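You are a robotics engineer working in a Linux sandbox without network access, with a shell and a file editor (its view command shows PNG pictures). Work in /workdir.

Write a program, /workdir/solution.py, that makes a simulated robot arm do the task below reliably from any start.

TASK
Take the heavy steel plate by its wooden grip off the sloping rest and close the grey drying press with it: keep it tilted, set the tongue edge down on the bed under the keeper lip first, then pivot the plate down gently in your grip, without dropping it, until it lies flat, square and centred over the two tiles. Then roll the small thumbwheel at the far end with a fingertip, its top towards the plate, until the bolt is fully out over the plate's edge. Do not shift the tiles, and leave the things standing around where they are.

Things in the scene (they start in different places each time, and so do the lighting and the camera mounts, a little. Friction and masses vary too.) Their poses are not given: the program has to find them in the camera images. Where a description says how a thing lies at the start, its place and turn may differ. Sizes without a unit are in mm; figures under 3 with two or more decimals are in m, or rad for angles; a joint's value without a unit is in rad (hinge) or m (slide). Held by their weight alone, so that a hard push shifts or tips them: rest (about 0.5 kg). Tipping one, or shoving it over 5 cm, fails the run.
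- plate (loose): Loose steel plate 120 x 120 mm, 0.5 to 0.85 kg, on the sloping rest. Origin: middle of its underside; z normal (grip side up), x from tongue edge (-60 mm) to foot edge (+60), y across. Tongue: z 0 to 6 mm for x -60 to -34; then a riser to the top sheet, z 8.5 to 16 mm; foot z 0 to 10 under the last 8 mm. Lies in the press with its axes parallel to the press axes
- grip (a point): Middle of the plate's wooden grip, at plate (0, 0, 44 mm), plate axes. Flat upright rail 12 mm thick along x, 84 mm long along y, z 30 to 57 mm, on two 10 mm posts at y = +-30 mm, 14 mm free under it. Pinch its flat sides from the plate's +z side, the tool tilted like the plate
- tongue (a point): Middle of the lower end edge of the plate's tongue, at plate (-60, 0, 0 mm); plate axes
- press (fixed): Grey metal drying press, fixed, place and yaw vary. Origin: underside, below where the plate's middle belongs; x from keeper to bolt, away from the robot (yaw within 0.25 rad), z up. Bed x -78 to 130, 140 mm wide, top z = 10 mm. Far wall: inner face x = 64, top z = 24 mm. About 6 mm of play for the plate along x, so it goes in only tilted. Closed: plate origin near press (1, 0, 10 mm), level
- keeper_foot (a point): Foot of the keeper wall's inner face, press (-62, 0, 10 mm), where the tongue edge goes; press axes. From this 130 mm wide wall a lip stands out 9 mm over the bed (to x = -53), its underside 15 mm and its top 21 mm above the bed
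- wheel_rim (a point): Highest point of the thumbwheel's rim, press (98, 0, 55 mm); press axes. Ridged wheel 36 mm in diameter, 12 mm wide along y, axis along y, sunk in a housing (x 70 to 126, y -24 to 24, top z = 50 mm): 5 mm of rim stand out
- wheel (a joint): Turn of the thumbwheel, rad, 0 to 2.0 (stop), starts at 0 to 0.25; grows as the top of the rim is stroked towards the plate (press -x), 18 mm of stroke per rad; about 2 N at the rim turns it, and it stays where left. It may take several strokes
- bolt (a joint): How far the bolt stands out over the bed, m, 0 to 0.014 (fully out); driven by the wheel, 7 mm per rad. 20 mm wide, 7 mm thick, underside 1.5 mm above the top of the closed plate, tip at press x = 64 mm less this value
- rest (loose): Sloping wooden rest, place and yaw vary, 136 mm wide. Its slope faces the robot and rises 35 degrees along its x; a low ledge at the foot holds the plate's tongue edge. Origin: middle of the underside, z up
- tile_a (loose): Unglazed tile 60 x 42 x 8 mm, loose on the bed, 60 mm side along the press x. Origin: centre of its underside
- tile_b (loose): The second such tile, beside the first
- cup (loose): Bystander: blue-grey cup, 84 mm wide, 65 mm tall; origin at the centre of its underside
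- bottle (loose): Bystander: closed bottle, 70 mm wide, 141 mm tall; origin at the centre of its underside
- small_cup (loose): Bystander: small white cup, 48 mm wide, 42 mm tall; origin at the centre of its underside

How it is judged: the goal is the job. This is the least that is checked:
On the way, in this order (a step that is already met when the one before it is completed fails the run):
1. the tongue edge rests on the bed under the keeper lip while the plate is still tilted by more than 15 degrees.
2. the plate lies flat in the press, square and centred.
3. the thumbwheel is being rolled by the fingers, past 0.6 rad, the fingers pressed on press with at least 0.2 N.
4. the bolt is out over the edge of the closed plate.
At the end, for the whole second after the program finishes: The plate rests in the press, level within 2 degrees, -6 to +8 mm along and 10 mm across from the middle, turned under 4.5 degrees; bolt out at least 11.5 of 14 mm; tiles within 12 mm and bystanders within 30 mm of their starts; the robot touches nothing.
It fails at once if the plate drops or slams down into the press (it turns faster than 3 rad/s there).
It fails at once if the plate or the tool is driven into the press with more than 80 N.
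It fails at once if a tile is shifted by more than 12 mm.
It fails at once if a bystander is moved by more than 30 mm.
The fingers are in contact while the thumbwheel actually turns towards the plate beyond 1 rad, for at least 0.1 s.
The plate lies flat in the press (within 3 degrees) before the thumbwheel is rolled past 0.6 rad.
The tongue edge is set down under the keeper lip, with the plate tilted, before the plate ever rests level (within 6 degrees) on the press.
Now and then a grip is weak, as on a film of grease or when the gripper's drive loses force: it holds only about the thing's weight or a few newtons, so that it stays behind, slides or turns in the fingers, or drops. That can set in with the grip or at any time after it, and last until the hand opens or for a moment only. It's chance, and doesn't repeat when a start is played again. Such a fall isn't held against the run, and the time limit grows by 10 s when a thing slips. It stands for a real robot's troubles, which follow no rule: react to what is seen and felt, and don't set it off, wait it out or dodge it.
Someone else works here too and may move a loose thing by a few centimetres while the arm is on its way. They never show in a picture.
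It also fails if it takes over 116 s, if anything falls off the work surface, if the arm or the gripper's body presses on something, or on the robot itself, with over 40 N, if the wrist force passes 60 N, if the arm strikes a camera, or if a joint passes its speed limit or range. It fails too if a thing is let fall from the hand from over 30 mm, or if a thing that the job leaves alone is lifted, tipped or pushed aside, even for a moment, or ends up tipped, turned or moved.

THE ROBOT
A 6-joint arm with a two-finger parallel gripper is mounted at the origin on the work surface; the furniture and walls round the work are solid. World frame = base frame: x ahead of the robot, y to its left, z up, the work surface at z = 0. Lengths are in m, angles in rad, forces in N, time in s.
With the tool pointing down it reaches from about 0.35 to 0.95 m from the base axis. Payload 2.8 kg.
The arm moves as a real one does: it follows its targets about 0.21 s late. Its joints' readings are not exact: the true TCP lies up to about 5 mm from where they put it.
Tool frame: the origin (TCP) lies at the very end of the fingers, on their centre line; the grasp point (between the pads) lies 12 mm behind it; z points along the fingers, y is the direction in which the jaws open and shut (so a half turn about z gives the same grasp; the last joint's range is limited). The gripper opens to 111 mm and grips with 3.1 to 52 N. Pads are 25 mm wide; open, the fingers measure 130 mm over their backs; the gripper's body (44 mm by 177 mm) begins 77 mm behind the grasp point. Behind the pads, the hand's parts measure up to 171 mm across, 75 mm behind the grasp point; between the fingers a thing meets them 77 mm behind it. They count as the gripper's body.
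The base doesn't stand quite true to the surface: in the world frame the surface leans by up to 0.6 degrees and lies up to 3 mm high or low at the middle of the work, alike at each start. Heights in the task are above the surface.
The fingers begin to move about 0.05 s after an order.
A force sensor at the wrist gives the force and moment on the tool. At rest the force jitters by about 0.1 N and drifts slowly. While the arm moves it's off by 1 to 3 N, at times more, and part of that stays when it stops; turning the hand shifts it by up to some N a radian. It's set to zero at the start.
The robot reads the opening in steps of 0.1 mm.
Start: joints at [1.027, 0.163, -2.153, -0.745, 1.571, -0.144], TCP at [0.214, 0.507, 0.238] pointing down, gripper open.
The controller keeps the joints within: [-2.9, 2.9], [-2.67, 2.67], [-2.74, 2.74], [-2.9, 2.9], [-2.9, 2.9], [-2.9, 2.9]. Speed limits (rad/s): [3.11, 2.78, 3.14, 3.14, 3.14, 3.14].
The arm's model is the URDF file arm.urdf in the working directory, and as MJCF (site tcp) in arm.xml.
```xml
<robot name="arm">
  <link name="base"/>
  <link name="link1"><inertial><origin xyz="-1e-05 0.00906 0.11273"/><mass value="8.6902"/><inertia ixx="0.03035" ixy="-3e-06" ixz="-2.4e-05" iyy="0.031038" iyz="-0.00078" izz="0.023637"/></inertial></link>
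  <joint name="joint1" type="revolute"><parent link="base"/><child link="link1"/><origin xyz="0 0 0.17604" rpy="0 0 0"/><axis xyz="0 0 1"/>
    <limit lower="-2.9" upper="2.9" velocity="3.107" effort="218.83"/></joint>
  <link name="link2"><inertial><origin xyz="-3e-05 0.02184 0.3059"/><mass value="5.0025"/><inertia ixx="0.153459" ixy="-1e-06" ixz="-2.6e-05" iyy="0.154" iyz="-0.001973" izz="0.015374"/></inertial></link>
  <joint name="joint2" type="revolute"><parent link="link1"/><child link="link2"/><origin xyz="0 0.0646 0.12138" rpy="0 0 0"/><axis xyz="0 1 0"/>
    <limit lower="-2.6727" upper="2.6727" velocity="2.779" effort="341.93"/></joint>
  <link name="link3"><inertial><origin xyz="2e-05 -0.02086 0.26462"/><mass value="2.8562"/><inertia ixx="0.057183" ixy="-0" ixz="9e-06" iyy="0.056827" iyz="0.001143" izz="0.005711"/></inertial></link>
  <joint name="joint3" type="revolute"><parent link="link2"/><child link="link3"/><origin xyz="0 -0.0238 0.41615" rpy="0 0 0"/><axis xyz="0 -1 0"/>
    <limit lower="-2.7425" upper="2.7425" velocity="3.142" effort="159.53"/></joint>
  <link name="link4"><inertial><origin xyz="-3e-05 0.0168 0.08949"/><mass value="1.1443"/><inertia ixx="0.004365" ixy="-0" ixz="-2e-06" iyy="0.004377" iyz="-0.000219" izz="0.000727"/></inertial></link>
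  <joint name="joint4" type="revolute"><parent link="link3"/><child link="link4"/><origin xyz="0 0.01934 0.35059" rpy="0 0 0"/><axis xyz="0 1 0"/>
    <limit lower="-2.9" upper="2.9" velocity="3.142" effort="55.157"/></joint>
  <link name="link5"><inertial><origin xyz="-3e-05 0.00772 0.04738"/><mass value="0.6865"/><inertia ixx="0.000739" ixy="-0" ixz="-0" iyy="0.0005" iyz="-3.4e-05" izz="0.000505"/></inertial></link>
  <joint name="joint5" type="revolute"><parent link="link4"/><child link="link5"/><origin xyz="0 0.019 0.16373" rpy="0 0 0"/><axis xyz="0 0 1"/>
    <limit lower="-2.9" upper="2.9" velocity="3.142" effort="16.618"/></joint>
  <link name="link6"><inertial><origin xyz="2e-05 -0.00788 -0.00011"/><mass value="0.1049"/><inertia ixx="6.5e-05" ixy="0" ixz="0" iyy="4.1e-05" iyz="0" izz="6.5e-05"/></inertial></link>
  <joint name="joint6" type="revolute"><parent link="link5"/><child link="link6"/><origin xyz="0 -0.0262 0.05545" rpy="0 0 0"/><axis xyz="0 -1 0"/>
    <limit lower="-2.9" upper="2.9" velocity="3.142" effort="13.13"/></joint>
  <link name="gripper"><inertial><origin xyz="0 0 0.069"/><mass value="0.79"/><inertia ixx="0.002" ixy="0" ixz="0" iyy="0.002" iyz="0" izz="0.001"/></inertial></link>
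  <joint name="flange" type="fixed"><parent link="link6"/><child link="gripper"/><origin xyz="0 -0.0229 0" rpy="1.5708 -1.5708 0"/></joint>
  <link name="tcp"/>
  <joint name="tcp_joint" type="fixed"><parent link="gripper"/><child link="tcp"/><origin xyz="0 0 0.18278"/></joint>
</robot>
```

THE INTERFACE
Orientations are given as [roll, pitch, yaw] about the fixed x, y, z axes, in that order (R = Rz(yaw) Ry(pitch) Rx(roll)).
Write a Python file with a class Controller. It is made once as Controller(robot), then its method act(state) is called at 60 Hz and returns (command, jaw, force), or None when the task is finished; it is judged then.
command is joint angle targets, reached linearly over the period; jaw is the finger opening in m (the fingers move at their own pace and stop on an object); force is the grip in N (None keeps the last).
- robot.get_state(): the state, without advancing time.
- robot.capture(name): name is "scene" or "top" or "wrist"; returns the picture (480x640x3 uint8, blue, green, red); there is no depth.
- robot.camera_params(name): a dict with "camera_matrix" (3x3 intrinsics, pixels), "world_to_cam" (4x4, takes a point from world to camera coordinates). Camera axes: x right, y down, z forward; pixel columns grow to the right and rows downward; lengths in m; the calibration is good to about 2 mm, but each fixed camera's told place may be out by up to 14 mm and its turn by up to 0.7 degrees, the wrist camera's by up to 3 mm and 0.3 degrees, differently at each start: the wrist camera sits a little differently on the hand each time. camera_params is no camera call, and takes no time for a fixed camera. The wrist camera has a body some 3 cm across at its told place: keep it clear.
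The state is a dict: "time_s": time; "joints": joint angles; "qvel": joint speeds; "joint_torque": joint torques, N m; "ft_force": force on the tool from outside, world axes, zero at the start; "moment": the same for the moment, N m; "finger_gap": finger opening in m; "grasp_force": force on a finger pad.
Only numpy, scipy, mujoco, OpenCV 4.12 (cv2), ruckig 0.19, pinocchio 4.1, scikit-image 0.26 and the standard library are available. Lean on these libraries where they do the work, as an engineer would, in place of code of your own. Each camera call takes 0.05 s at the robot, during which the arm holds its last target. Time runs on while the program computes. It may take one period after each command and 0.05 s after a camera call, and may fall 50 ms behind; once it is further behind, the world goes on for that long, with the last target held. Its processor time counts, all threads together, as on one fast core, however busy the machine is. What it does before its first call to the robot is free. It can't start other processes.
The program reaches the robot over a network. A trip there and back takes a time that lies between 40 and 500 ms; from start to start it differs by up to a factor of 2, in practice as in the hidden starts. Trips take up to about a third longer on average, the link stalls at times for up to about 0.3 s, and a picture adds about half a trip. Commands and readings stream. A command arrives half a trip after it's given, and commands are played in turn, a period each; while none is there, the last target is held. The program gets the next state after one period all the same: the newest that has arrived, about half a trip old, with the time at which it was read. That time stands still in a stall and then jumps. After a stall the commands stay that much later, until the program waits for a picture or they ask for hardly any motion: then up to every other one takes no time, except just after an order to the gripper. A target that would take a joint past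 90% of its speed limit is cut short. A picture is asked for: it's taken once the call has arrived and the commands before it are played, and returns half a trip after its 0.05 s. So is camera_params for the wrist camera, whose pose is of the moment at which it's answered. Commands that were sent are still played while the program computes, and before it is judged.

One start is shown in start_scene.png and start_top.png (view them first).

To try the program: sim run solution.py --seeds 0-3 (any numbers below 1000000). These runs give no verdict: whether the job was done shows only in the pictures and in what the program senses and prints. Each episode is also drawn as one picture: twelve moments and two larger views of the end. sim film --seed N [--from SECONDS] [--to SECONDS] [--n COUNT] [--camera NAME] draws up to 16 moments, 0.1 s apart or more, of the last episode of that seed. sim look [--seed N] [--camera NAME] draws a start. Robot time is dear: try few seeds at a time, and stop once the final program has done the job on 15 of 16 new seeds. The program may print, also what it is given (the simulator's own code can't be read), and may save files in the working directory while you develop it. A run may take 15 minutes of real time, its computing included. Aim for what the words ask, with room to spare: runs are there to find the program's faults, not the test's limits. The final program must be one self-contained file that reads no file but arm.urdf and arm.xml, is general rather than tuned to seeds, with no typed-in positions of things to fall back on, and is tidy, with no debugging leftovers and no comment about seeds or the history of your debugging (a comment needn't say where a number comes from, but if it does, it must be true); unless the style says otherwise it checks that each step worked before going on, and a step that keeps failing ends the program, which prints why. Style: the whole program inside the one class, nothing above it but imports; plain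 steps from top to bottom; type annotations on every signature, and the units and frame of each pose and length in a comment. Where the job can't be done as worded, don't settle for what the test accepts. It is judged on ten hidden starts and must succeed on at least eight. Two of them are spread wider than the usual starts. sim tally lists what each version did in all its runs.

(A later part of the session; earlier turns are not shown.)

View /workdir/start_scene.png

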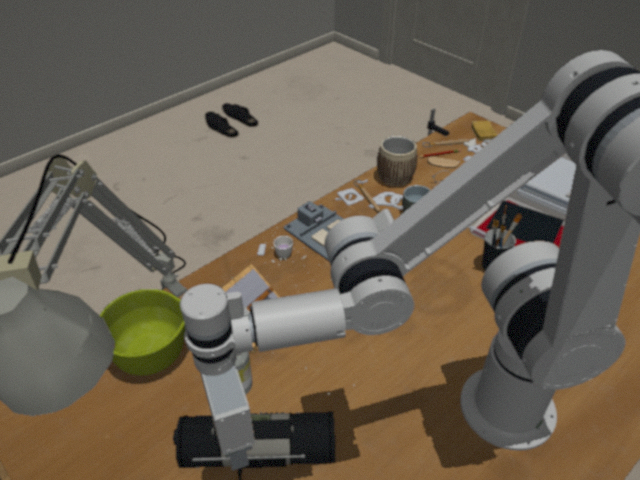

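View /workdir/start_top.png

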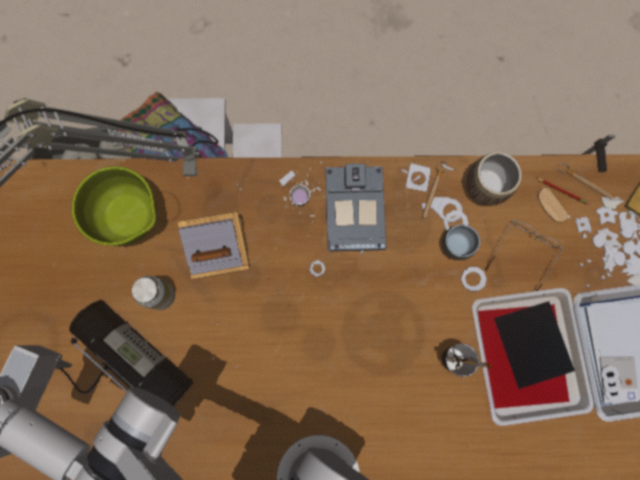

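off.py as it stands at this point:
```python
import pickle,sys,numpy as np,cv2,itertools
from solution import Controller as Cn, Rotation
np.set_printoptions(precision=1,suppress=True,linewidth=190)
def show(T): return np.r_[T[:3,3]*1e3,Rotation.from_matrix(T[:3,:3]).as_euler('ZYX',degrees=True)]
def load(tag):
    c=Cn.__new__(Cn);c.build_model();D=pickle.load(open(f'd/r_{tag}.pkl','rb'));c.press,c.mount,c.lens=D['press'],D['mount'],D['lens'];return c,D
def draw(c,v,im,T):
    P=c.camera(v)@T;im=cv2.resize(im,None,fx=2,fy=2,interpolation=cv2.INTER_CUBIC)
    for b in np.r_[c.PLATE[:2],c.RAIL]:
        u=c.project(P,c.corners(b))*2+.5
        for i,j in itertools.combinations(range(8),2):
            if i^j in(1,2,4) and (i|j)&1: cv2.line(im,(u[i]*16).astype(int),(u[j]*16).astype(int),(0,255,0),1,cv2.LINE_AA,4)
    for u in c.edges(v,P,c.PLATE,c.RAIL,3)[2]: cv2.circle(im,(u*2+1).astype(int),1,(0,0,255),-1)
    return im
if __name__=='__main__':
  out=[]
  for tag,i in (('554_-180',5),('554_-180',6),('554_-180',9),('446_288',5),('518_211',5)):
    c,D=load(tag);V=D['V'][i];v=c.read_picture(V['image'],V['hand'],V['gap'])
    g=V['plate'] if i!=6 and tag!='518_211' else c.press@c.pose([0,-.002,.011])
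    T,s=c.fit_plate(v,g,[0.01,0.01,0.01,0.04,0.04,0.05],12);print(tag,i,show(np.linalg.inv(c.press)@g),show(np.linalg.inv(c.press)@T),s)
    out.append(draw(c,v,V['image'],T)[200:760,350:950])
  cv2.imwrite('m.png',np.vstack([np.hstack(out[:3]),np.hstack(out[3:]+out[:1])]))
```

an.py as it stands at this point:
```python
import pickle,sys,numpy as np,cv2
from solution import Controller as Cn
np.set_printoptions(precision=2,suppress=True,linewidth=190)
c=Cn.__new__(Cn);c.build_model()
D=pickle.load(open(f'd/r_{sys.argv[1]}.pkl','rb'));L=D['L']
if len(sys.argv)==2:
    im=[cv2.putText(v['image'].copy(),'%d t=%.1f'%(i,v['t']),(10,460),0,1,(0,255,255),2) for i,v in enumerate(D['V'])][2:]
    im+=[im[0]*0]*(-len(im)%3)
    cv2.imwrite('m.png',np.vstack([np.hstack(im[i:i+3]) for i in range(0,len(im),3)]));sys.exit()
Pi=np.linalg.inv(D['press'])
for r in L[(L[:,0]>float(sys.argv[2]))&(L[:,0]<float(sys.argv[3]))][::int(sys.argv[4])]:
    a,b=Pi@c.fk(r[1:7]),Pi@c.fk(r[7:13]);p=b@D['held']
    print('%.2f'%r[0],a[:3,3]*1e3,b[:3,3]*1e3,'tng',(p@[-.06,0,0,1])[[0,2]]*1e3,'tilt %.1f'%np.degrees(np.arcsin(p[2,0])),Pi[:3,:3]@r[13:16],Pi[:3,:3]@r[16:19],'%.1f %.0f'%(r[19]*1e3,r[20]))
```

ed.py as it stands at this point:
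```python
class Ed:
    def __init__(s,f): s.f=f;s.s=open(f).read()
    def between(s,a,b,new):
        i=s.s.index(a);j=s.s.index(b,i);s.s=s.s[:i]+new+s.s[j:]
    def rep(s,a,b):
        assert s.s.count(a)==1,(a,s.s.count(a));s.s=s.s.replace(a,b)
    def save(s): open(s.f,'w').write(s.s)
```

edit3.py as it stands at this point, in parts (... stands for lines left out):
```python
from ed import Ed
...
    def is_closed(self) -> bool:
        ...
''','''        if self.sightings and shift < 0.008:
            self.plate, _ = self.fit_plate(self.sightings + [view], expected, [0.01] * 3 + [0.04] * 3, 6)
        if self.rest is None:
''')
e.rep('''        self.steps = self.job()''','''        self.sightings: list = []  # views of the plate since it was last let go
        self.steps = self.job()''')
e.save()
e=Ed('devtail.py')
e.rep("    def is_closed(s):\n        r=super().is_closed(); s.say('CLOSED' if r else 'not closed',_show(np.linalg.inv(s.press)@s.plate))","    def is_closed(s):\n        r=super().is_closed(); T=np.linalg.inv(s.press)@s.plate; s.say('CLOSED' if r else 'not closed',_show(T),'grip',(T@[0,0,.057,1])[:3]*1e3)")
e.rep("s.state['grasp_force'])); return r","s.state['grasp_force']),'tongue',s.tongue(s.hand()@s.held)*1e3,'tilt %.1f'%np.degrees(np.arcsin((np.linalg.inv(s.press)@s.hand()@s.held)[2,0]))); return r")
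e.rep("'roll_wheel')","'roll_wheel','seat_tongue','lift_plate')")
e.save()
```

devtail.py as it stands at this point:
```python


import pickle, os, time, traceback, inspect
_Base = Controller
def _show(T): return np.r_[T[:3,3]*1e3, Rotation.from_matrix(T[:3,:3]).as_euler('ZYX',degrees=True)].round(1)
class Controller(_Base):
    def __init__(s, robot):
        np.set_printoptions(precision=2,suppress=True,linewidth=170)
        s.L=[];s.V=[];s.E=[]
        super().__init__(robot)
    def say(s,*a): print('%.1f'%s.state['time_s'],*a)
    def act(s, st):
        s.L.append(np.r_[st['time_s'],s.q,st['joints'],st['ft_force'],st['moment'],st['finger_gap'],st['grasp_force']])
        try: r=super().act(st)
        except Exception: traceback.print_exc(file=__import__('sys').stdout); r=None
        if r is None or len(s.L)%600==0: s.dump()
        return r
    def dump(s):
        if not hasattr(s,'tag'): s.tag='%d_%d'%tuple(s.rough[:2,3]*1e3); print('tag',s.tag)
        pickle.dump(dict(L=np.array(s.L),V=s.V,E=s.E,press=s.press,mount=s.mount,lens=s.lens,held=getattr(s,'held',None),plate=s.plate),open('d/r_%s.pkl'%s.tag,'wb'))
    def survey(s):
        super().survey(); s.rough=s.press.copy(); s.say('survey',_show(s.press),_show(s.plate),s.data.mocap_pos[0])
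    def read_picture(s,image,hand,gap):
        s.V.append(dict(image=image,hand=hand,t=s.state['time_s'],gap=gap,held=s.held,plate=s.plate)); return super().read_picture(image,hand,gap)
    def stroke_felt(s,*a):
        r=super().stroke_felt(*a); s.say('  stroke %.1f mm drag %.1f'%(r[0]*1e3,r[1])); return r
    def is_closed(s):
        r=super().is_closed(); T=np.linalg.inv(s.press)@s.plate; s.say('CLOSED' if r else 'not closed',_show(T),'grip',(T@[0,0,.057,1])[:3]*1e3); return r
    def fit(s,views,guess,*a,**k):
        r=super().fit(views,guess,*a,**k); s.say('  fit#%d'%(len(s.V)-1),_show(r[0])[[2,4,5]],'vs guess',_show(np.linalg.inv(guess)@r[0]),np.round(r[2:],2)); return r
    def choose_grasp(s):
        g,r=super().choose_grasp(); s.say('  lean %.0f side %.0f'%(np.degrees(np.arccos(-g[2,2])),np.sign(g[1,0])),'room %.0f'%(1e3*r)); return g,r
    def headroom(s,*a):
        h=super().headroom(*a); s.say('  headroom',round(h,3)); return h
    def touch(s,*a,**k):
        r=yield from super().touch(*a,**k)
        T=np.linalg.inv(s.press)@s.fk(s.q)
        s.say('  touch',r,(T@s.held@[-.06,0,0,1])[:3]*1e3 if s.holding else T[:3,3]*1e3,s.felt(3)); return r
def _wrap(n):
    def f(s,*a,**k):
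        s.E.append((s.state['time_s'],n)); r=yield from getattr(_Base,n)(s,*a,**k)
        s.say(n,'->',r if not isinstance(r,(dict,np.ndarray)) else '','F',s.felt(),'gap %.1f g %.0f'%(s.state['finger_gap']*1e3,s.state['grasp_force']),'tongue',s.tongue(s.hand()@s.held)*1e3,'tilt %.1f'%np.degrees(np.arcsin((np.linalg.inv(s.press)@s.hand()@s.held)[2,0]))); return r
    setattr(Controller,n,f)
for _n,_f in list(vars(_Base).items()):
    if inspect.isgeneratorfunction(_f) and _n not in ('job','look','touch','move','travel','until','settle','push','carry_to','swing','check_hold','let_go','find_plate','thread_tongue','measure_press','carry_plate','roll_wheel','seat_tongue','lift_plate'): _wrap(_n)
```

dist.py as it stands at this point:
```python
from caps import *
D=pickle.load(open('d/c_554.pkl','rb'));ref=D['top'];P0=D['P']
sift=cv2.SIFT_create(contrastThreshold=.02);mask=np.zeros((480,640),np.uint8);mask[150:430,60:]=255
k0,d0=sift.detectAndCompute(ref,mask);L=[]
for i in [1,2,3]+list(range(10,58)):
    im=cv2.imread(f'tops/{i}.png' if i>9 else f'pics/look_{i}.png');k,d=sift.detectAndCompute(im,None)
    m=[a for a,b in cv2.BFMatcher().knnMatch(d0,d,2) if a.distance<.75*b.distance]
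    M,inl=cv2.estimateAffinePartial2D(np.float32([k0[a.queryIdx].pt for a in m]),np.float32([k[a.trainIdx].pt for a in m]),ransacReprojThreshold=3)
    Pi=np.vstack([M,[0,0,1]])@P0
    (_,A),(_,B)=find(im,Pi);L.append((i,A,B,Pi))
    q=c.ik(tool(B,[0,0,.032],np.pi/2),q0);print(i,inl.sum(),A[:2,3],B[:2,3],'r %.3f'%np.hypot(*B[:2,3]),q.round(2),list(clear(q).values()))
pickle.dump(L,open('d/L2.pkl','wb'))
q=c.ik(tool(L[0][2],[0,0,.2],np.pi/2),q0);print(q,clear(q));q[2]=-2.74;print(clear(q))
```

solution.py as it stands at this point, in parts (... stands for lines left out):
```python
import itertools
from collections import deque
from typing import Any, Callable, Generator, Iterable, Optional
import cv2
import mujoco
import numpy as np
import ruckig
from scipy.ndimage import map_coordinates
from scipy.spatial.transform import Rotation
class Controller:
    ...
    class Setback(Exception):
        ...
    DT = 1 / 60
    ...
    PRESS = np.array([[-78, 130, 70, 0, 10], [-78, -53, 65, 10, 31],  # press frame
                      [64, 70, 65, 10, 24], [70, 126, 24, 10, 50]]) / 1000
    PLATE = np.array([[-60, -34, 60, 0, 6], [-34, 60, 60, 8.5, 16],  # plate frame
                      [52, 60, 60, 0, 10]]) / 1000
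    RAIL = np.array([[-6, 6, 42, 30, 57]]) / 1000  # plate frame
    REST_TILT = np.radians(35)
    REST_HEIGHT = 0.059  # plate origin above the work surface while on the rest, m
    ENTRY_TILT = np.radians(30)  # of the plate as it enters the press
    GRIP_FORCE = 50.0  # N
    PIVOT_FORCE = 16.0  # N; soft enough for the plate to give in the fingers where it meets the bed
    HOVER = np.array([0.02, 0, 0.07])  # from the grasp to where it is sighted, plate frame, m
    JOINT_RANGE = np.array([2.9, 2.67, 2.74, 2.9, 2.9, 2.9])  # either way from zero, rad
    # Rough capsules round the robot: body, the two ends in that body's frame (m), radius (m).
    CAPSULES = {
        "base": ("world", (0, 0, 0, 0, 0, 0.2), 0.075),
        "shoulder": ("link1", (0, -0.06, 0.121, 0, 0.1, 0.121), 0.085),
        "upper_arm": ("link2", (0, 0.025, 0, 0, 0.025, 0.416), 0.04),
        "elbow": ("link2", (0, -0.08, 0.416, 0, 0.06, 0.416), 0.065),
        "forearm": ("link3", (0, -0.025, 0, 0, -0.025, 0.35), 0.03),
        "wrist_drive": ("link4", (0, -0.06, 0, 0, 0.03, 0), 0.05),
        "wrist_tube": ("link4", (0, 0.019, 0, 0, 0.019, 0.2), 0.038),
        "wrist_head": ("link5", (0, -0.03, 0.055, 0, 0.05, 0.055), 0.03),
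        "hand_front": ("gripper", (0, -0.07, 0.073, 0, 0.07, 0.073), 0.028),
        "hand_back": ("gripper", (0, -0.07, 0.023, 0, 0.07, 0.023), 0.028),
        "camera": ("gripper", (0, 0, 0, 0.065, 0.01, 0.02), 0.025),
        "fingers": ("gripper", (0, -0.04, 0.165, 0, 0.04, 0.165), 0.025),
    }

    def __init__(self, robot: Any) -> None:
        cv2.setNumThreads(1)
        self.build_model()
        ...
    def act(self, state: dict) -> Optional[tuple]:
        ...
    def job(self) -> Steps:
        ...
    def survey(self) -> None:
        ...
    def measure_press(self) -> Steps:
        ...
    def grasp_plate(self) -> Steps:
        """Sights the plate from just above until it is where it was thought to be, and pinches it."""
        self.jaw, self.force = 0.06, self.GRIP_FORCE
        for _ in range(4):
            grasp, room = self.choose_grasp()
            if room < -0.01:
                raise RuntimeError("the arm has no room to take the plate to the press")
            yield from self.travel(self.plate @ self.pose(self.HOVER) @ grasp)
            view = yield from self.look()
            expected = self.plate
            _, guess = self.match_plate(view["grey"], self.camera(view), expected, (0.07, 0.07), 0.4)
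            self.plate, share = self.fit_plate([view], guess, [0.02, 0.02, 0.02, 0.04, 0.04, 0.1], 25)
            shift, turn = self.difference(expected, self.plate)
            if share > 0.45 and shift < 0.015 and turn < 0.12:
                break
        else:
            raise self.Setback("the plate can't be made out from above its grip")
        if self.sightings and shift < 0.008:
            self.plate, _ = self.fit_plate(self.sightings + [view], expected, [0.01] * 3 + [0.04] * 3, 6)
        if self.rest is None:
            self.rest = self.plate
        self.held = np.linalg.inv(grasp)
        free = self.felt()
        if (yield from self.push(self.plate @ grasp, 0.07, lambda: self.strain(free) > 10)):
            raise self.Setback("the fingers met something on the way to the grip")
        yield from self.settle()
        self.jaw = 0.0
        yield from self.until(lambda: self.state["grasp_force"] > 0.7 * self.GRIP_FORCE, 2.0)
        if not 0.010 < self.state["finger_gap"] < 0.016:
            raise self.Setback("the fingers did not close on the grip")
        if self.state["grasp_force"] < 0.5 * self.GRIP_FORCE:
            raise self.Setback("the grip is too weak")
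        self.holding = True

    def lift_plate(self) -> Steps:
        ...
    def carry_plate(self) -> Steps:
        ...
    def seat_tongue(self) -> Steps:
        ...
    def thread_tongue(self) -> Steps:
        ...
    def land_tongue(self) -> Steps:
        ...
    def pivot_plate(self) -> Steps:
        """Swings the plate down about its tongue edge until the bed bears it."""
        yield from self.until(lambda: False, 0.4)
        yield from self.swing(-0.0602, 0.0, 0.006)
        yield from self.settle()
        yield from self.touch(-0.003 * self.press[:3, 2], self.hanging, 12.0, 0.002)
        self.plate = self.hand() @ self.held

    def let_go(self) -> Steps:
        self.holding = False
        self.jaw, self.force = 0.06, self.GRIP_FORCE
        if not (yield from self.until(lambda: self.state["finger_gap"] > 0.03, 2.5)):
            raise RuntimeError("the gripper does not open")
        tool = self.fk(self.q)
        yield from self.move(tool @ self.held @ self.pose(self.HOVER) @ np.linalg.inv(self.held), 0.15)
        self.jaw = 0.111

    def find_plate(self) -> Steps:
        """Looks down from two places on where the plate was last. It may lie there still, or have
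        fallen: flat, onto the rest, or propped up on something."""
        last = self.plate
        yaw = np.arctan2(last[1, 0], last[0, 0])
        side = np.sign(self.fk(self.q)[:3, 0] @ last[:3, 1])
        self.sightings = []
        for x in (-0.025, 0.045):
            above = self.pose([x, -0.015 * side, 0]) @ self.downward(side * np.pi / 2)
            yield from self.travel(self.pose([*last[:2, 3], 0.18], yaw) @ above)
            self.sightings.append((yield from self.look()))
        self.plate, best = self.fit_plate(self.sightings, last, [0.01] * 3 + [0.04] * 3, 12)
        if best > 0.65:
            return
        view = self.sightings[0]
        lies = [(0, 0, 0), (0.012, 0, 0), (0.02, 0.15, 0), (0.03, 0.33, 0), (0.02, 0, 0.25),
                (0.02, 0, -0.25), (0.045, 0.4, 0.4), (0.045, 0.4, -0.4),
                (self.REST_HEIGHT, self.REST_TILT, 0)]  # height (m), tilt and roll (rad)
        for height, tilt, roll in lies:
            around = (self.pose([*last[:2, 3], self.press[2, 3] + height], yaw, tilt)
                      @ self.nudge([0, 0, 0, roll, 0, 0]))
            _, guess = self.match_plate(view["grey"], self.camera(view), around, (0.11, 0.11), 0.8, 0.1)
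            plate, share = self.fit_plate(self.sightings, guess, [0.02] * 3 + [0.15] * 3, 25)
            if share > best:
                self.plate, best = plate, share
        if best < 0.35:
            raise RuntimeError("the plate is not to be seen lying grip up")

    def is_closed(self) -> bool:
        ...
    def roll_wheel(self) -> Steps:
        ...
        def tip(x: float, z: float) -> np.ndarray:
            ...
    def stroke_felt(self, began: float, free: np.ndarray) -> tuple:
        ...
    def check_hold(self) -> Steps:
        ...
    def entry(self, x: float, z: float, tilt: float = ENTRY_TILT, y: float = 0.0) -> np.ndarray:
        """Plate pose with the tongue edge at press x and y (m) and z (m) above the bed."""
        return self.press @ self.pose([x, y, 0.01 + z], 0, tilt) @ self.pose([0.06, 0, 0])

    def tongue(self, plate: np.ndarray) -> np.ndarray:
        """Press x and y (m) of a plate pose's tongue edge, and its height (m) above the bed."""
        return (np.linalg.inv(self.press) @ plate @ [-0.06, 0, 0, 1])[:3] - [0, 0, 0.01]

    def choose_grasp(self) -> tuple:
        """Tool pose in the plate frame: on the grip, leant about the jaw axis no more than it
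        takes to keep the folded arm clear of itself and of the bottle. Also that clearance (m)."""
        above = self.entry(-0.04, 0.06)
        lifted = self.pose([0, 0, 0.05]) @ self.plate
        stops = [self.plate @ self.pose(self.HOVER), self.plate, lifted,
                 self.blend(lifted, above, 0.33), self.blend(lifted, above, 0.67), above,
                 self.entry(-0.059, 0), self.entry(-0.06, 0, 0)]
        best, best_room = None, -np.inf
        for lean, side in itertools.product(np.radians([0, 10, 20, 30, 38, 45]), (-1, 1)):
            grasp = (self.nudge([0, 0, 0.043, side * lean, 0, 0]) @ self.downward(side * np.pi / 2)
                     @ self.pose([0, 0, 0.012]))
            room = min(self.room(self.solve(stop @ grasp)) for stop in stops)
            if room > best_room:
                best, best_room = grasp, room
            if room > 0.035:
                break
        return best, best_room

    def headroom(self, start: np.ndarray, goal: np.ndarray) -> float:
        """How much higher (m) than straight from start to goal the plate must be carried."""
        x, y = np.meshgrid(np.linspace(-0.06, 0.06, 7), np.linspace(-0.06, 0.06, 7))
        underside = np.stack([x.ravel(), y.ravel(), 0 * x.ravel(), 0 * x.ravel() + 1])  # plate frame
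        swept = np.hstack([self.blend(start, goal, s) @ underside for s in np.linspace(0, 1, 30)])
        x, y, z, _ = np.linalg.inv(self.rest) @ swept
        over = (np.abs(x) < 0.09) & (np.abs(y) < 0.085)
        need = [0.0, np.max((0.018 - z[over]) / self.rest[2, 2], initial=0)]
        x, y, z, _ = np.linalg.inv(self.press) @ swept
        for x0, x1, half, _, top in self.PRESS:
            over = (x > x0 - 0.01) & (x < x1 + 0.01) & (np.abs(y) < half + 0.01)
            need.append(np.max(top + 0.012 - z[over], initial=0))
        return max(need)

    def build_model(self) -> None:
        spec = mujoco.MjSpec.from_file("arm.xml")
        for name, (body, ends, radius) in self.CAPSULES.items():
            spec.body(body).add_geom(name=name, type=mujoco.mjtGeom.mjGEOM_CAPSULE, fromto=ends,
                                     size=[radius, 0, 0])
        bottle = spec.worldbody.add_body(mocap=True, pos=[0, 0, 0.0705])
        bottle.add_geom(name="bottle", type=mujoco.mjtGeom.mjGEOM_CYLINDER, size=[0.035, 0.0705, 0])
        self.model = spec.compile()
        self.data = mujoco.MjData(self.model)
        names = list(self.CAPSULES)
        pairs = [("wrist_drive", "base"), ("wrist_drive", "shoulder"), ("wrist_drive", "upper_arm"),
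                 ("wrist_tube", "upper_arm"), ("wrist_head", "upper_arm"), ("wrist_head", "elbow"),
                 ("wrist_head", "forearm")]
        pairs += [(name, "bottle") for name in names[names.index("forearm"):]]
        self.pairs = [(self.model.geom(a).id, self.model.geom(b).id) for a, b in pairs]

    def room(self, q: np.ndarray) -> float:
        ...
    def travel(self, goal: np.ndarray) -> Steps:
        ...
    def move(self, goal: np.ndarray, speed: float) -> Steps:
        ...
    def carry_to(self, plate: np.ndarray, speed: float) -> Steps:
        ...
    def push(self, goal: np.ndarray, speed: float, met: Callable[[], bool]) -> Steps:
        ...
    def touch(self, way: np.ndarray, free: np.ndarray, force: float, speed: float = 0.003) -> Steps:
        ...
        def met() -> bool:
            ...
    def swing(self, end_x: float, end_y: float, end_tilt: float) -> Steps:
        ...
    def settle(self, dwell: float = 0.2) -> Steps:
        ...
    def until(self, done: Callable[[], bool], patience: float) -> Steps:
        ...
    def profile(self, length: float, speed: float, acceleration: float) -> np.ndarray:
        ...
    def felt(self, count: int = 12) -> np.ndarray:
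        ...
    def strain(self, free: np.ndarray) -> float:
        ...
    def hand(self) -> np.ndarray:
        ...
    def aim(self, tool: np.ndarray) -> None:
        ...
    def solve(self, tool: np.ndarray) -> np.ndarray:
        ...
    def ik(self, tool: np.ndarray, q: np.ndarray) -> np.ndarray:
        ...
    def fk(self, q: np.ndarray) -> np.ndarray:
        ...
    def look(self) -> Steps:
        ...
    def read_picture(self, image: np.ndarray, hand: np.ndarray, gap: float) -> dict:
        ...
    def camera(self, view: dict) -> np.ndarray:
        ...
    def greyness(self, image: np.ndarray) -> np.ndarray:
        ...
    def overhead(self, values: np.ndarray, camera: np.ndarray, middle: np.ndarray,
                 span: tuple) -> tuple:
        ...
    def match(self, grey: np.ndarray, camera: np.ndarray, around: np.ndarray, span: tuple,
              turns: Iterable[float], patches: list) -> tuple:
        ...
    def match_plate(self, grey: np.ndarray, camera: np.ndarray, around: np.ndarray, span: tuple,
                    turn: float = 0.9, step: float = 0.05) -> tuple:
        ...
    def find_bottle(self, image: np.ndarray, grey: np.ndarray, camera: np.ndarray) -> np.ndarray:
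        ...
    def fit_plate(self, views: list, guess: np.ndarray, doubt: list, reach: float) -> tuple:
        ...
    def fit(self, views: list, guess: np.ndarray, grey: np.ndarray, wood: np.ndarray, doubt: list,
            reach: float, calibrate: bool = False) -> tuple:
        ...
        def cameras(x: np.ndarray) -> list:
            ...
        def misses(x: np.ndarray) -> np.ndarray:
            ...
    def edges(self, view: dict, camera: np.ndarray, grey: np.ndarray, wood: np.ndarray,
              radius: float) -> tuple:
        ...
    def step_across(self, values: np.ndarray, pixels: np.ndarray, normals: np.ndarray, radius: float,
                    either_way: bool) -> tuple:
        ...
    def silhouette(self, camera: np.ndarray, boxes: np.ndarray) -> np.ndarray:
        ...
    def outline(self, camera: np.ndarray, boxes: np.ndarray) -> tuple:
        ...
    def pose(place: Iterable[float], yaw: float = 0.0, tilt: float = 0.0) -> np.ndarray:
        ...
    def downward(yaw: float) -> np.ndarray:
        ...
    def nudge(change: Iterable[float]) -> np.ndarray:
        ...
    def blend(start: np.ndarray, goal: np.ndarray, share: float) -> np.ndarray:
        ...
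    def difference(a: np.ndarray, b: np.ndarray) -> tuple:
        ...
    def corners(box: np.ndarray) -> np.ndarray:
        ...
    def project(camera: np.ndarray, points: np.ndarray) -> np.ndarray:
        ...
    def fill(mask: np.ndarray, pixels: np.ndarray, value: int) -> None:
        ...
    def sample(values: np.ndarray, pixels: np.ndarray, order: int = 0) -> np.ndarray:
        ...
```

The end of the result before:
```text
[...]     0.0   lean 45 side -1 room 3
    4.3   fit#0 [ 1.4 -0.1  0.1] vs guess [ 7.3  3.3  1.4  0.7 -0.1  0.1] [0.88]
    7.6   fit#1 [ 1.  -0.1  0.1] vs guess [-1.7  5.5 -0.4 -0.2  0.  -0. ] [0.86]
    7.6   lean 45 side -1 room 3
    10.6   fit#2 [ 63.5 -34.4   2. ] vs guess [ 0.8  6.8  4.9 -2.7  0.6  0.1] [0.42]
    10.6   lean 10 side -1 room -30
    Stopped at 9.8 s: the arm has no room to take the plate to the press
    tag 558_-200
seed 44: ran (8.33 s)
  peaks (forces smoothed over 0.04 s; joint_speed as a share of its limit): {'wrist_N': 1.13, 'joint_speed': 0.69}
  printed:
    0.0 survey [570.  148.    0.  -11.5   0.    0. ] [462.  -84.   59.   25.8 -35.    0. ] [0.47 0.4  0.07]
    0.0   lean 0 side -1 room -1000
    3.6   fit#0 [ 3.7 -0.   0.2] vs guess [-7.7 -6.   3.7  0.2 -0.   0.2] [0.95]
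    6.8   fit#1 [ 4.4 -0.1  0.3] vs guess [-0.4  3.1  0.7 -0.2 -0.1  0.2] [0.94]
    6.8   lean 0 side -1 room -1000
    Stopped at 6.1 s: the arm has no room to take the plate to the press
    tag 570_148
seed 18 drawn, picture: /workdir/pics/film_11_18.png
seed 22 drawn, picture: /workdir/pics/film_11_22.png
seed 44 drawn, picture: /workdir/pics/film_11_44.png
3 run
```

```bash
cd /workdir; cat > plan.py <<'E'
from off import *
np.set_printoptions(precision=2)
for tag,b in (('558_-200',[.31,.268]),('570_148',[.46,.4]),('494_240',[.46,.37])):
    c,D=load(tag);c.plate=D['plate'];c.data.mocap_pos[0,:2]=b;print(show(c.plate),show(c.press))
    above=c.entry(-.04,.06);lifted=c.pose([0,0,.05])@c.plate
    stops=[c.plate@c.pose(c.HOVER),c.plate,lifted,c.blend(lifted,above,.33),c.blend(lifted,above,.67),above,c.entry(-.059,0),c.entry(-.06,0,0)]
    for l in (-55,-45,-38,-30,-15,0,15,30,38,45,55):
      for side in ((np.sign(l) or 1),-(np.sign(l) or 1)):
        g=c.nudge([0,0,.043,np.radians(l),0,0])@c.downward(side*np.pi/2)@c.pose([0,0,.012]);o=[]
        for s in stops:
            q=c.solve(s@g);r=c.room(q)
            if r==-1:o.append('q%d'%(np.argmax(np.abs(q)-c.JOINT_RANGE)+1))
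            else:
                a,b_=min(c.pairs,key=lambda p:__import__('mujoco').mj_geomDistance(c.model,c.data,*p,.1,None));o.append('%d %s-%s'%(r*1e3,c.model.geom(a).name[-4:],c.model.geom(b_).name[:3]))
        print(l,side,''.join('%14s'%x for x in o))
E
python plan.py; python an.py 558_-200;python an.py 494_240 21 30 15
```

View /workdir/pics/film_11_22.png

```text
[448.94 215.91  63.52  -3.33 -34.36   1.96] [ 563.09 -190.93    0.98    3.32   -0.05    0.05]
-55 -1             q6            q6            q6   35 back-bot   84 rive-bot   73 head-for   55 head-for  100 rive-bas
-55 1     8 ront-bot  -20 ront-bot   -9 ront-bot   35 back-bot   84 rive-bot   73 head-for   55 head-for  100 rive-bas
-45 -1    14 gers-bot  -34 ront-bot    0 ront-bot   52 back-bot   84 head-for   68 head-for   49 head-for  100 rive-bas
-45 1    14 gers-bot  -34 ront-bot    0 ront-bot   52 back-bot   84 head-for   68 head-for   49 head-for  100 rive-bas
-38 -1    14 gers-bot  -43 ront-bot    5 ront-bot   66 back-bot   70 head-for   65 head-for   44 head-for  100 rive-bas
-38 1    14 gers-bot  -43 ront-bot    5 ront-bot   66 back-bot   70 head-for   65 head-for   44 head-for  100 rive-bas
-30 -1    14 gers-bot  -38 ront-bot   11 ront-bot   77 rive-bas   57 head-for   65 head-for   40 head-for  100 rive-bas
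-30 1    14 gers-bot  -38 ront-bot   11 ront-bot   77 rive-bas   57 head-for   65 head-for   40 head-for  100 rive-bas
-15 -1    15 gers-bot  -30 ront-bot   19 ront-bot   45 head-for   42 head-for   81 head-for   49 head-for  100 rive-bas
-15 1    15 gers-bot  -30 ront-bot   19 ront-bot   45 head-for   42 head-for   81 head-for   49 head-for  100 rive-bas
0 1             q3  -14 ront-bot   23 ront-bot   12 head-for   51 head-for  100 rive-bas   86 head-for  100 rive-bas
0 -1             q3  -14 ront-bot   23 ront-bot   12 head-for   51 head-for  100 rive-bas   86 head-for  100 rive-bas
15 1             q4            q4            q4   -1 head-for   78 rive-sho  100 rive-bas  100 rive-bas  100 rive-bas
15 -1             q4            q4            q4   -1 head-for   78 rive-sho  100 rive-bas  100 rive-bas  100 rive-bas
30 1             q4            q4            q4            q3   89 rive-sho  100 rive-bas  100 rive-bas  100 rive-bas
30 -1             q4            q4            q4            q3   89 rive-sho  100 rive-bas  100 rive-bas  100 rive-bas
38 1             q4            q4            q4            q3  100 rive-bas  100 rive-bas  100 rive-bas  100 rive-bas
38 -1             q4            q4            q4            q3  100 rive-bas  100 rive-bas  100 rive-bas  100 rive-bas
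45 1             q4            q4            q4            q3  100 rive-bas  100 rive-bas  100 rive-bas  100 rive-bas
45 -1             q4            q4            q4            q3  100 rive-bas  100 rive-bas  100 rive-bas  100 rive-bas
55 1             q4            q4            q4   50 rive-sho  100 rive-bas            q6            q6  100 rive-bas
55 -1             q4            q4            q4   50 rive-sho  100 rive-bas  100 rive-bas  100 rive-bas  100 rive-bas
[453.45 -85.21  59.    25.78 -35.     0.  ] [561.45 146.79   4.37 -11.49  -0.13   0.35]
-55 -1             q4            q4            q4   34 head-for  100 rive-bas   60 back-bot   33 tube-bot   70 back-bot
-55 1             q4            q4            q4   34 head-for  100 rive-bas   60 back-bot   33 tube-bot   70 back-bot
-45 -1             q4            q4            q4            q4  100 rive-bas   80 back-bot   58 tube-bot   86 back-bot
-45 1             q4            q4            q4            q4  100 rive-bas   80 back-bot   58 tube-bot   86 back-bot
-38 -1             q4            q4            q4            q4  100 rive-bas   96 back-bot   75 back-bot  100 rive-bas
-38 1             q4            q4            q4            q4  100 rive-bas   96 back-bot   65 mera-bot  100 rive-bas
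-30 -1             q4            q4            q4            q4  100 rive-bas  100 rive-bas   93 back-bot  100 rive-bas
-30 1             q4            q4            q4            q4  100 rive-bas  100 rive-bas   71 mera-bot  100 rive-bas
-15 -1             q4            q4            q4            q4   70 head-for  100 rive-bas  100 rive-bas  100 rive-bas
-15 1             q4            q4            q4            q4   70 head-for  100 rive-bas   97 mera-bot  100 rive-bas
0 1             q3            q3            q3            q3   47 head-for  100 rive-bas   80 head-for  100 rive-bas
0 -1             q3            q3            q3            q3   47 head-for  100 rive-bas   80 head-for  100 rive-bas
15 1             q6   39 rive-sho   40 rive-sho            q3   48 head-for   73 head-for   39 head-for  100 rive-bas
15 -1             q3   39 rive-sho   40 rive-sho            q3   48 head-for   73 head-for   39 head-for  100 rive-bas
30 1             q6            q6            q6   59 rive-sho   78 rive-bas   50 head-for   17 head-for  100 rive-bas
30 -1   100 rive-bas  100 rive-bas  100 rive-bas   59 rive-sho   78 rive-bas   50 head-for   17 head-for  100 rive-bas
38 1             q6            q6            q6   90 rive-sho   81 rive-sho   47 head-for   15 head-for  100 rive-bas
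38 -1   100 rive-bas  100 rive-bas  100 rive-bas   90 rive-sho   81 rive-sho   47 head-for   15 head-for  100 rive-bas
45 1             q6            q6            q6  100 rive-bas   85 rive-sho   49 head-for   18 head-for  100 rive-bas
45 -1   100 rive-bas  100 rive-bas  100 rive-bas  100 rive-bas   85 rive-sho   49 head-for   18 head-for  100 rive-bas
55 1             q6            q6            q6            q6  100 rive-bas   61 head-for   33 head-for  100 rive-bas
55 -1   100 rive-bas  100 rive-bas  100 rive-bas  100 rive-bas  100 rive-bas   61 head-for   33 head-for  100 rive-bas
[497.15 230.57  13.2  -12.5   -1.16  -0.46] [496.12 231.15   4.01 -12.37  -0.1    0.53]
-55 -1    13 ront-bot  -30 back-bot   -5 ront-bot   -2 ront-bot    0 ront-bot            q6            q6  -26 back-bot
-55 1    13 ront-bot  -30 back-bot   -5 ront-bot   -2 ront-bot    0 ront-bot    0 ront-bot  -34 mera-bot  -26 back-bot
-45 -1    29 ront-bot  -10 back-bot   11 ront-bot   14 ront-bot   16 ront-bot   16 ront-bot   -6 back-bot   -6 back-bot
-45 1    29 ront-bot  -10 back-bot   11 ront-bot   14 ront-bot   16 ront-bot   16 ront-bot  -25 mera-bot   -6 back-bot
-38 -1    40 ront-bot    1 back-bot   23 ront-bot   26 ront-bot   27 ront-bot   28 ront-bot    6 ront-bot    5 back-bot
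-38 1    40 ront-bot    1 back-bot   23 ront-bot   26 ront-bot   27 ront-bot   28 ront-bot  -10 mera-bot    5 back-bot
-30 -1    53 ront-bot   15 ront-bot   36 ront-bot   39 ront-bot   41 ront-bot   42 ront-bot   19 ront-bot   17 ront-bot
-30 1    53 ront-bot   15 ront-bot   36 ront-bot   39 ront-bot   41 ront-bot   42 ront-bot    6 mera-bot   17 ront-bot
-15 -1    73 gers-bot   39 ront-bot   60 ront-bot   62 ront-bot   64 ront-bot   65 ront-bot   44 ront-bot   41 ront-bot
-15 1    73 gers-bot   35 mera-bot   60 ront-bot   62 ront-bot   64 ront-bot   65 ront-bot   32 mera-bot   38 mera-bot
0 1    74 gers-bot   63 mera-bot   70 gers-bot   69 gers-bot   70 gers-bot   70 gers-bot   59 mera-bot   67 ront-bot
0 -1    74 gers-bot   64 ront-bot   70 gers-bot   69 gers-bot   70 gers-bot   70 gers-bot   68 gers-bot   67 ront-bot
15 1    75 gers-bot   71 gers-bot   71 gers-bot   71 gers-bot   71 gers-bot   53 head-for   24 head-for   72 gers-bot
15 -1    75 gers-bot   71 gers-bot   71 gers-bot   71 gers-bot   71 gers-bot   53 head-for   24 head-for   72 gers-bot
30 1    77 gers-bot   73 gers-bot   73 gers-bot   72 gers-bot   54 head-for    8 head-for   -9 head-for   73 gers-bot
30 -1    77 gers-bot   73 gers-bot   73 gers-bot   72 gers-bot   54 head-for    8 head-for   -9 head-for   73 gers-bot
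38 1    77 gers-bot   73 gers-bot   73 gers-bot   73 gers-bot   36 head-for   -6 head-for            q4   74 gers-bot
38 -1    77 gers-bot   73 gers-bot   73 gers-bot   73 gers-bot   36 head-for   -6 head-for            q4   74 gers-bot
45 1    78 gers-bot   74 gers-bot   74 gers-bot   74 gers-bot   25 head-for  -14 head-for            q4   74 gers-bot
45 -1    78 gers-bot   74 gers-bot   74 gers-bot   74 gers-bot   25 head-for  -14 head-for            q4   74 gers-bot
55 1    79 gers-bot   74 gers-bot   74 gers-bot   62 head-for   16 head-for  -19 head-for            q4   75 gers-bot
55 -1    79 gers-bot   74 gers-bot   74 gers-bot   62 head-for   16 head-for  -19 head-for            q4   75 gers-bot
21.02 [-18.68  -7.17  72.71] [-11.92  -7.09  75.74] tng [-47.22  16.52] tilt 30.0 [ 2.22 -1.08 -5.54] [ 1.17  0.82 -0.09] 11.8 50
21.27 [-18.92  -7.17  71.85] [-14.46  -7.08  74.65] tng [-49.77  15.44] tilt 30.0 [ 2.23 -0.93 -5.18] [ 1.17  0.82 -0.08] 11.8 50
21.50 [-19.15  -7.17  70.98] [-16.96  -7.05  73.63] tng [-52.27  14.42] tilt 30.0 [ 2.34 -0.98 -5.35] [ 1.18  0.83 -0.09] 11.8 50
21.76 [-19.39  -7.17  70.11] [-18.58  -7.08  72.33] tng [-54.01  13.19] tilt 29.9 [ 2.72 -0.96 -5.13] [ 1.19  0.81 -0.08] 11.9 16
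22.01 [-19.63  -7.17  69.24] [-19.36  -6.76  71.49] tng [-55.08  12.54] tilt 29.6 [ 2.7  -1.01 -5.28] [ 1.17  0.82 -0.09] 11.9 16
22.27 [-19.88  -7.17  68.36] [-21.72  -7.88  68.96] tng [-58.3  10.5] tilt 28.8 [ 2.35 -1.23 -5.56] [ 1.17  0.79 -0.09] 11.9 16
22.52 [-19.63  -7.17  67.47] [-21.64  -6.5   68.29] tng [-58.72  10.13] tilt 28.3 [ 2.29 -1.02 -3.85] [ 0.92  0.71 -0.08] 11.9 16
22.76 [-19.36  -7.17  66.76] [-20.49  -7.04  67.85] tng [-58.     9.99] tilt 27.9 [ 1.82 -0.31 -2.26] [ 0.68  0.73 -0.15] 11.9 16
23.01 [-19.36  -7.17  66.76] [-20.13  -7.32  67.9 ] tng [-58.09  10.35] tilt 27.4 [ 1.99 -1.12 -4.77] [ 1.07  0.73 -0.08] 11.9 16
23.27 [-19.26  -7.15  66.68] [-19.49  -7.19  67.4 ] tng [-57.91  10.15] tilt 26.9 [ 1.94 -1.18 -3.35] [ 0.73  0.75 -0.16] 11.9 16
23.52 [-18.75  -7.16  66.28] [-19.2   -7.11  67.24] tng [-57.77  10.1 ] tilt 26.8 [ 1.66 -1.55 -2.4 ] [ 0.54  0.7  -0.15] 11.9 16
23.76 [-17.78  -7.17  65.49] [-19.17  -7.07  67.19] tng [-57.78  10.07] tilt 26.8 [ 2.07 -1.59 -2.02] [ 0.44  0.65 -0.14] 11.9 16
24.02 [-16.38  -7.18  64.28] [-18.91  -7.04  66.89] tng [-57.74   9.92] tilt 26.5 [ 2.66 -1.48  0.11] [ 0.2   0.49 -0.05] 11.9 16
24.26 [-14.7   -7.21  62.71] [-18.06  -6.94  66.22] tng [-57.48   9.65] tilt 25.9 [ 4.07 -0.76  4.04] [-0.18  0.07  0.17] 12.0 16
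24.52 [-13.04  -7.23  61.02] [-17.48  -7.09  65.38] tng [-58.17   9.73] tilt 24.6 [ 3.49 -0.59  2.99] [-0.01  0.13  0.17] 12.0 16
24.76 [-11.4   -7.23  59.26] [-16.1   -7.17  64.11] tng [-58.4    9.67] tilt 23.0 [ 4.32 -0.85  3.77] [-0.09  0.11  0.17] 12.0 16
25.01 [-9.81 -7.23 57.44] [-14.46  -7.2   62.56] tng [-58.7    9.68] tilt 20.9 [ 4.22 -0.76  3.48] [-0.12  0.12  0.17] 12.0 16
25.25 [-8.27 -7.22 55.54] [-12.91  -7.24  60.86] tng [-59.04   9.62] tilt 18.8 [ 4.08 -0.71  3.15] [-0.12  0.12  0.18] 12.0 16
25.52 [-6.78 -7.21 53.58] [-11.2   -7.26  58.94] tng [-59.33   9.59] tilt 16.5 [ 3.8  -1.06  3.54] [-0.12  0.13  0.17] 12.0 16
25.77 [-5.35 -7.19 51.56] [-9.66 -7.23 57.09] tng [-59.62   9.58] tilt 14.4 [ 3.84 -0.7   3.04] [-0.11  0.15  0.16] 12.0 16
26.01 [-3.98 -7.18 49.48] [-8.28 -7.24 55.44] tng [-59.93   9.77] tilt 12.3 [ 3.36 -1.48  0.52] [0.07 0.25 0.07] 12.0 16
26.27 [-2.69 -7.19 47.38] [-6.86 -7.03 54.06] tng [-60.22  10.42] tilt 10.1 [ 1.74 -1.53 -3.94] [ 0.77  0.35 -0.09] 11.9 16
26.52 [-1.74 -7.27 45.65] [-4.57 -6.41 53.58] tng [-59.41  11.82] tilt 8.1 [ 1.72 -0.9  -5.45] [ 1.13  0.21 -0.06] 11.9 16
26.77 [-1.18 -7.37 44.44] [-3.45 -6.96 49.81] tng [-59.89  10.21] tilt 5.9 [ 2.28 -0.51 -2.46] [ 0.69  0.24 -0.05] 11.9 16
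27.00 [-0.9  -7.4  43.78] [-2.18 -6.98 47.74] tng [-59.9   10.04] tilt 4.0 [ 2.65 -0.13 -1.44] [0.48 0.15 0.04] 11.9 16
27.24 [-0.86 -7.4  43.64] [-1.42 -7.2  45.9 ] tng [-60.19   9.86] tilt 2.3 [ 3.07 -0.69 -0.56] [0.28 0.14 0.09] 12.0 16
27.51 [-0.86 -7.4  43.64] [-1.01 -7.37 44.51] tng [-60.54   9.74] tilt 1.1 [ 3.41 -0.74  0.17] [0.18 0.11 0.12] 12.0 16
27.76 [-0.86 -7.4  43.32] [-0.82 -7.33 44.  ] tng [-60.69   9.81] tilt 0.5 [-0.04 -1.66  6.58] [-0.69  0.53 -0.36] 12.0 16
28.02 [-0.86 -7.4  42.82] [-0.84 -7.35 44.  ] tng [-60.79   9.97] tilt 0.4 [-0.32 -1.85  6.61] [-0.68  0.48 -0.39] 11.9 16
28.26 [-0.86 -7.4  42.32] [-0.83 -7.32 44.  ] tng [-60.79   9.98] tilt 0.4 [-0.63 -1.92  6.49] [-0.71  0.53 -0.45] 11.9 16
28.51 [-0.86 -7.41 44.01] [-0.78 -7.33 43.95] tng [-60.74   9.93] tilt 0.4 [-2.83 -0.95 17.12] [-1.88  0.87 -0.71] 11.9 16
28.76 [-0.86 -7.41 44.01] [-0.38 -7.11 43.95] tng [-60.33   9.9 ] tilt 0.4 [-2.95 -3.84 22.25] [-2.91  0.9  -0.67] 11.9 16
29.00 [-0.86 -7.41 44.01] [-0.23 -6.98 43.91] tng [-60.17   9.85] tilt 0.4 [-4.35 -3.58 29.16] [-3.84  1.24 -0.91] 11.8 50
29.26 [-0.84 -7.41 44.07] [-0.66 -6.95 43.36] tng [-60.65   9.4 ] tilt 0.3 [ 1.89 -1.26  0.01] [ 0.41 -0.03 -0.07] 35.2 0
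29.51 [ 2.15 -7.41 54.78] [-0.63 -6.9  43.38] tng [-60.62   9.41] tilt 0.3 [ 2.05 -1.03  0.23] [ 0.4  -0.04 -0.07] 59.3 0
29.77 [10.87 -7.41 86.02] [-0.61 -6.9  43.4 ] tng [-60.6    9.43] tilt 0.3 [ 2.06 -1.06  0.37] [ 0.41 -0.03 -0.06] 60.0 0
```

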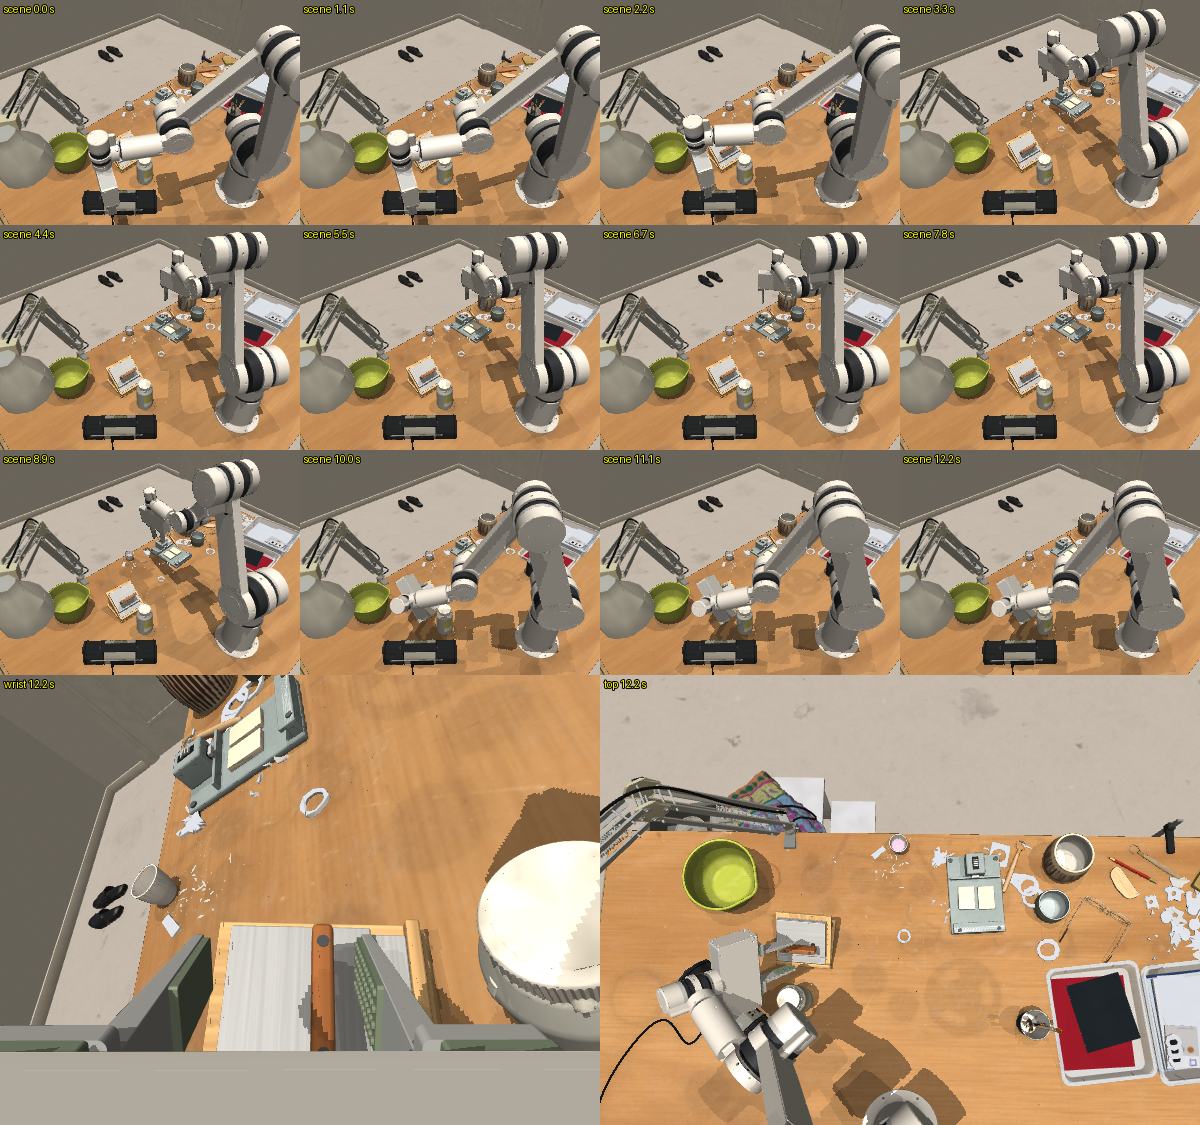

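```bash
cd /workdir; cat > edit4.py <<'E'
from ed import Ed
e=Ed('solution.py')
e.rep("    HOVER = np.array([0.02, 0, 0.07])  # from the grasp to where it is sighted, plate frame, m\n","")
e.rep('''        "hand_front": ("gripper", (0, -0.07, 0.073, 0, 0.07, 0.073), 0.028),
        "hand_back": ("gripper", (0, -0.07, 0.023, 0, 0.07, 0.023), 0.028),
''','')
e.rep('''        bottle = spec.worldbody''','''        spec.body("gripper").add_geom(name="hand", type=mujoco.mjtGeom.mjGEOM_BOX, pos=[0, 0, 0.053],
                                      size=[0.022, 0.0885, 0.043])
        bottle = spec.worldbody''')
e.between("        names = list(self.CAPSULES)","        self.pairs =",'''        pairs = [("wrist_drive", "base"), ("wrist_drive", "shoulder"), ("wrist_drive", "upper_arm"),
                 ("wrist_tube", "upper_arm"), ("wrist_head", "upper_arm"), ("wrist_head", "elbow"),
                 ("wrist_head", "forearm")]
        pairs += [(name, "bottle") for name in ("forearm", "wrist_drive", "wrist_tube", "wrist_head",
                                                "hand", "camera", "fingers")]
''')
e.rep("self.travel(self.plate @ self.pose(self.HOVER) @ grasp)","self.travel(self.hover(self.plate, grasp))")
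e.between("        self.jaw, self.force = 0.06, self.GRIP_FORCE\n        if not","    def find_plate",'''        self.jaw = 0.06
        if not (yield from self.until(lambda: self.state["finger_gap"] > 0.03, 2.5)):
            raise RuntimeError("the gripper does not open")
        yield from self.move(self.hover(self.fk(self.q) @ self.held, np.linalg.inv(self.held)), 0.15)
        self.jaw = 0.111

''')
e.between("    def choose_grasp(","    def headroom(",'''    def hover(self, plate: np.ndarray, grasp: np.ndarray) -> np.ndarray:
        """Tool pose backed off from a grasp (plate frame), from where the whole plate is in sight."""
        return plate @ self.pose([0.018, 0, 0.015]) @ grasp @ self.pose([0, 0, -0.06])

    def choose_grasp(self) -> tuple:
        """Tool pose in the plate frame: on the grip, leant about the jaw axis no more than it
        takes to keep the folded arm clear of itself and of the bottle. Also that clearance (m)."""
        above = self.entry(-0.04, 0.06)
        lifted = self.pose([0, 0, 0.045]) @ self.plate
        stops = [self.plate, lifted, self.blend(lifted, above, 0.33), self.blend(lifted, above, 0.67),
                 above, self.entry(-0.058, 0), self.entry(-0.06, 0, 0)]
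        # The camera rides on the upper side of a leant hand, unless the last joint can't turn so far.
        ways = [(side * lean, side) for lean in (0, 10, 20, 27, 33, 39, 45, 52) for side in (-1, 1)]
        ways += [(-side * lean, side) for lean in (10, 20, 27, 33, 39) for side in (-1, 1)]
        best, best_room = None, -np.inf
        for lean, side in ways:
            grasp = (self.nudge([0, 0, 0.043, np.radians(lean), 0, 0])
                     @ self.downward(side * np.pi / 2) @ self.pose([0, 0, 0.012]))
            room = np.inf
            for tool in [self.hover(self.plate, grasp)] + [stop @ grasp for stop in stops]:
                if room > best_room:
                    room = min(room, self.room(self.solve(tool)))
            if room > best_room:
                best, best_room = grasp, room
            if room > 0.03:
                break
        return best, best_room

''')
e.rep("self.touch(-0.003 * self.press[:3, 2], self.hanging, 12.0, 0.002)","self.touch(-0.002 * self.press[:3, 2], self.hanging, 10.0, 0.002)")
e.save()
e=Ed('devtail.py')
e.rep("np.degrees(np.arccos(-g[2,2]))","np.degrees(np.arctan2(g[1,2],-g[2,2]))")
e.save()
E
python edit4.py; cat > plan2.py <<'E'
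from off import *
import time
c=Cn.__new__(Cn);c.build_model();L=pickle.load(open('d/L2.pkl','rb'));rng=np.random.default_rng(0);R=[]
def one(name,A,B,b):
    c.press,c.plate=A,B;c.data.mocap_pos[0,:2]=b;t=time.time();g,r=c.choose_grasp();dt=time.time()-t
    if r<.025 and name!='':print(name,show(B)[[0,1,3]],show(A)[[0,1,3]],b*1e3,'lean %.0f side %d room %.0f'%(np.degrees(np.arctan2(g[1,2],-g[2,2])),np.sign(g[1,0]),r*1e3),round(dt,2))
    return r
for i,A,B,P in L:
    im=cv2.imread(f'tops/{i}.png' if i>9 else f'pics/look_{i}.png');gr=c.greyness(im);b=c.find_bottle(im,gr,P);B=B.copy();B[2,3]=.062
    s,B2=c.match_plate(gr,P,c.pose([.55,0,.059],0,c.REST_TILT),(.3,.5))
    if s<.65 or np.linalg.norm((B2-B)[:2,3])>.012:print('match',i,s,(B2-B)[:2,3])
    B=B2;B[2,3]=.062;one(i,A,B,b)
    for k in range(6):
        d=np.r_[rng.uniform(-.03,.03,2),0];B2=c.pose(B[:3,3]+d,np.arctan2(B[1,0],B[0,0])+rng.uniform(-.15,.15),c.REST_TILT)
        R.append(one('',A,B2,b))
R=np.array(R);print([(t,(R<t).mean()) for t in (-.01,0,.01,.02)])
E
python plan2.py
```

```text
11 [494.  116.  -20.1] [ 466.  -194.    -5.7] [492. 364.] lean 0 side -1 room 8 0.02
18 [474.  -96.  -11.5] [502.  238.  -11.5] [468. 380.] lean -33 side -1 room 12 0.02
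22 [462.  260.   -2.9] [ 574.  -190.     2.9] [316. 264.] lean -39 side 1 room -1 0.02
31 [ 486.  -184.     8.6] [462.  290.  -14.3] [460. 448.] lean 0 side -1 room -1000 0.02
39 [462.  156.  -14.3] [ 514.  -114.    14.3] [480. 400.] lean -10 side -1 room 14 0.02
[(-0.01, np.float64(0.026143790849673203)), (0, np.float64(0.0392156862745098)), (0.01, np.float64(0.058823529411764705)), (0.02, np.float64(0.10130718954248366))]
```

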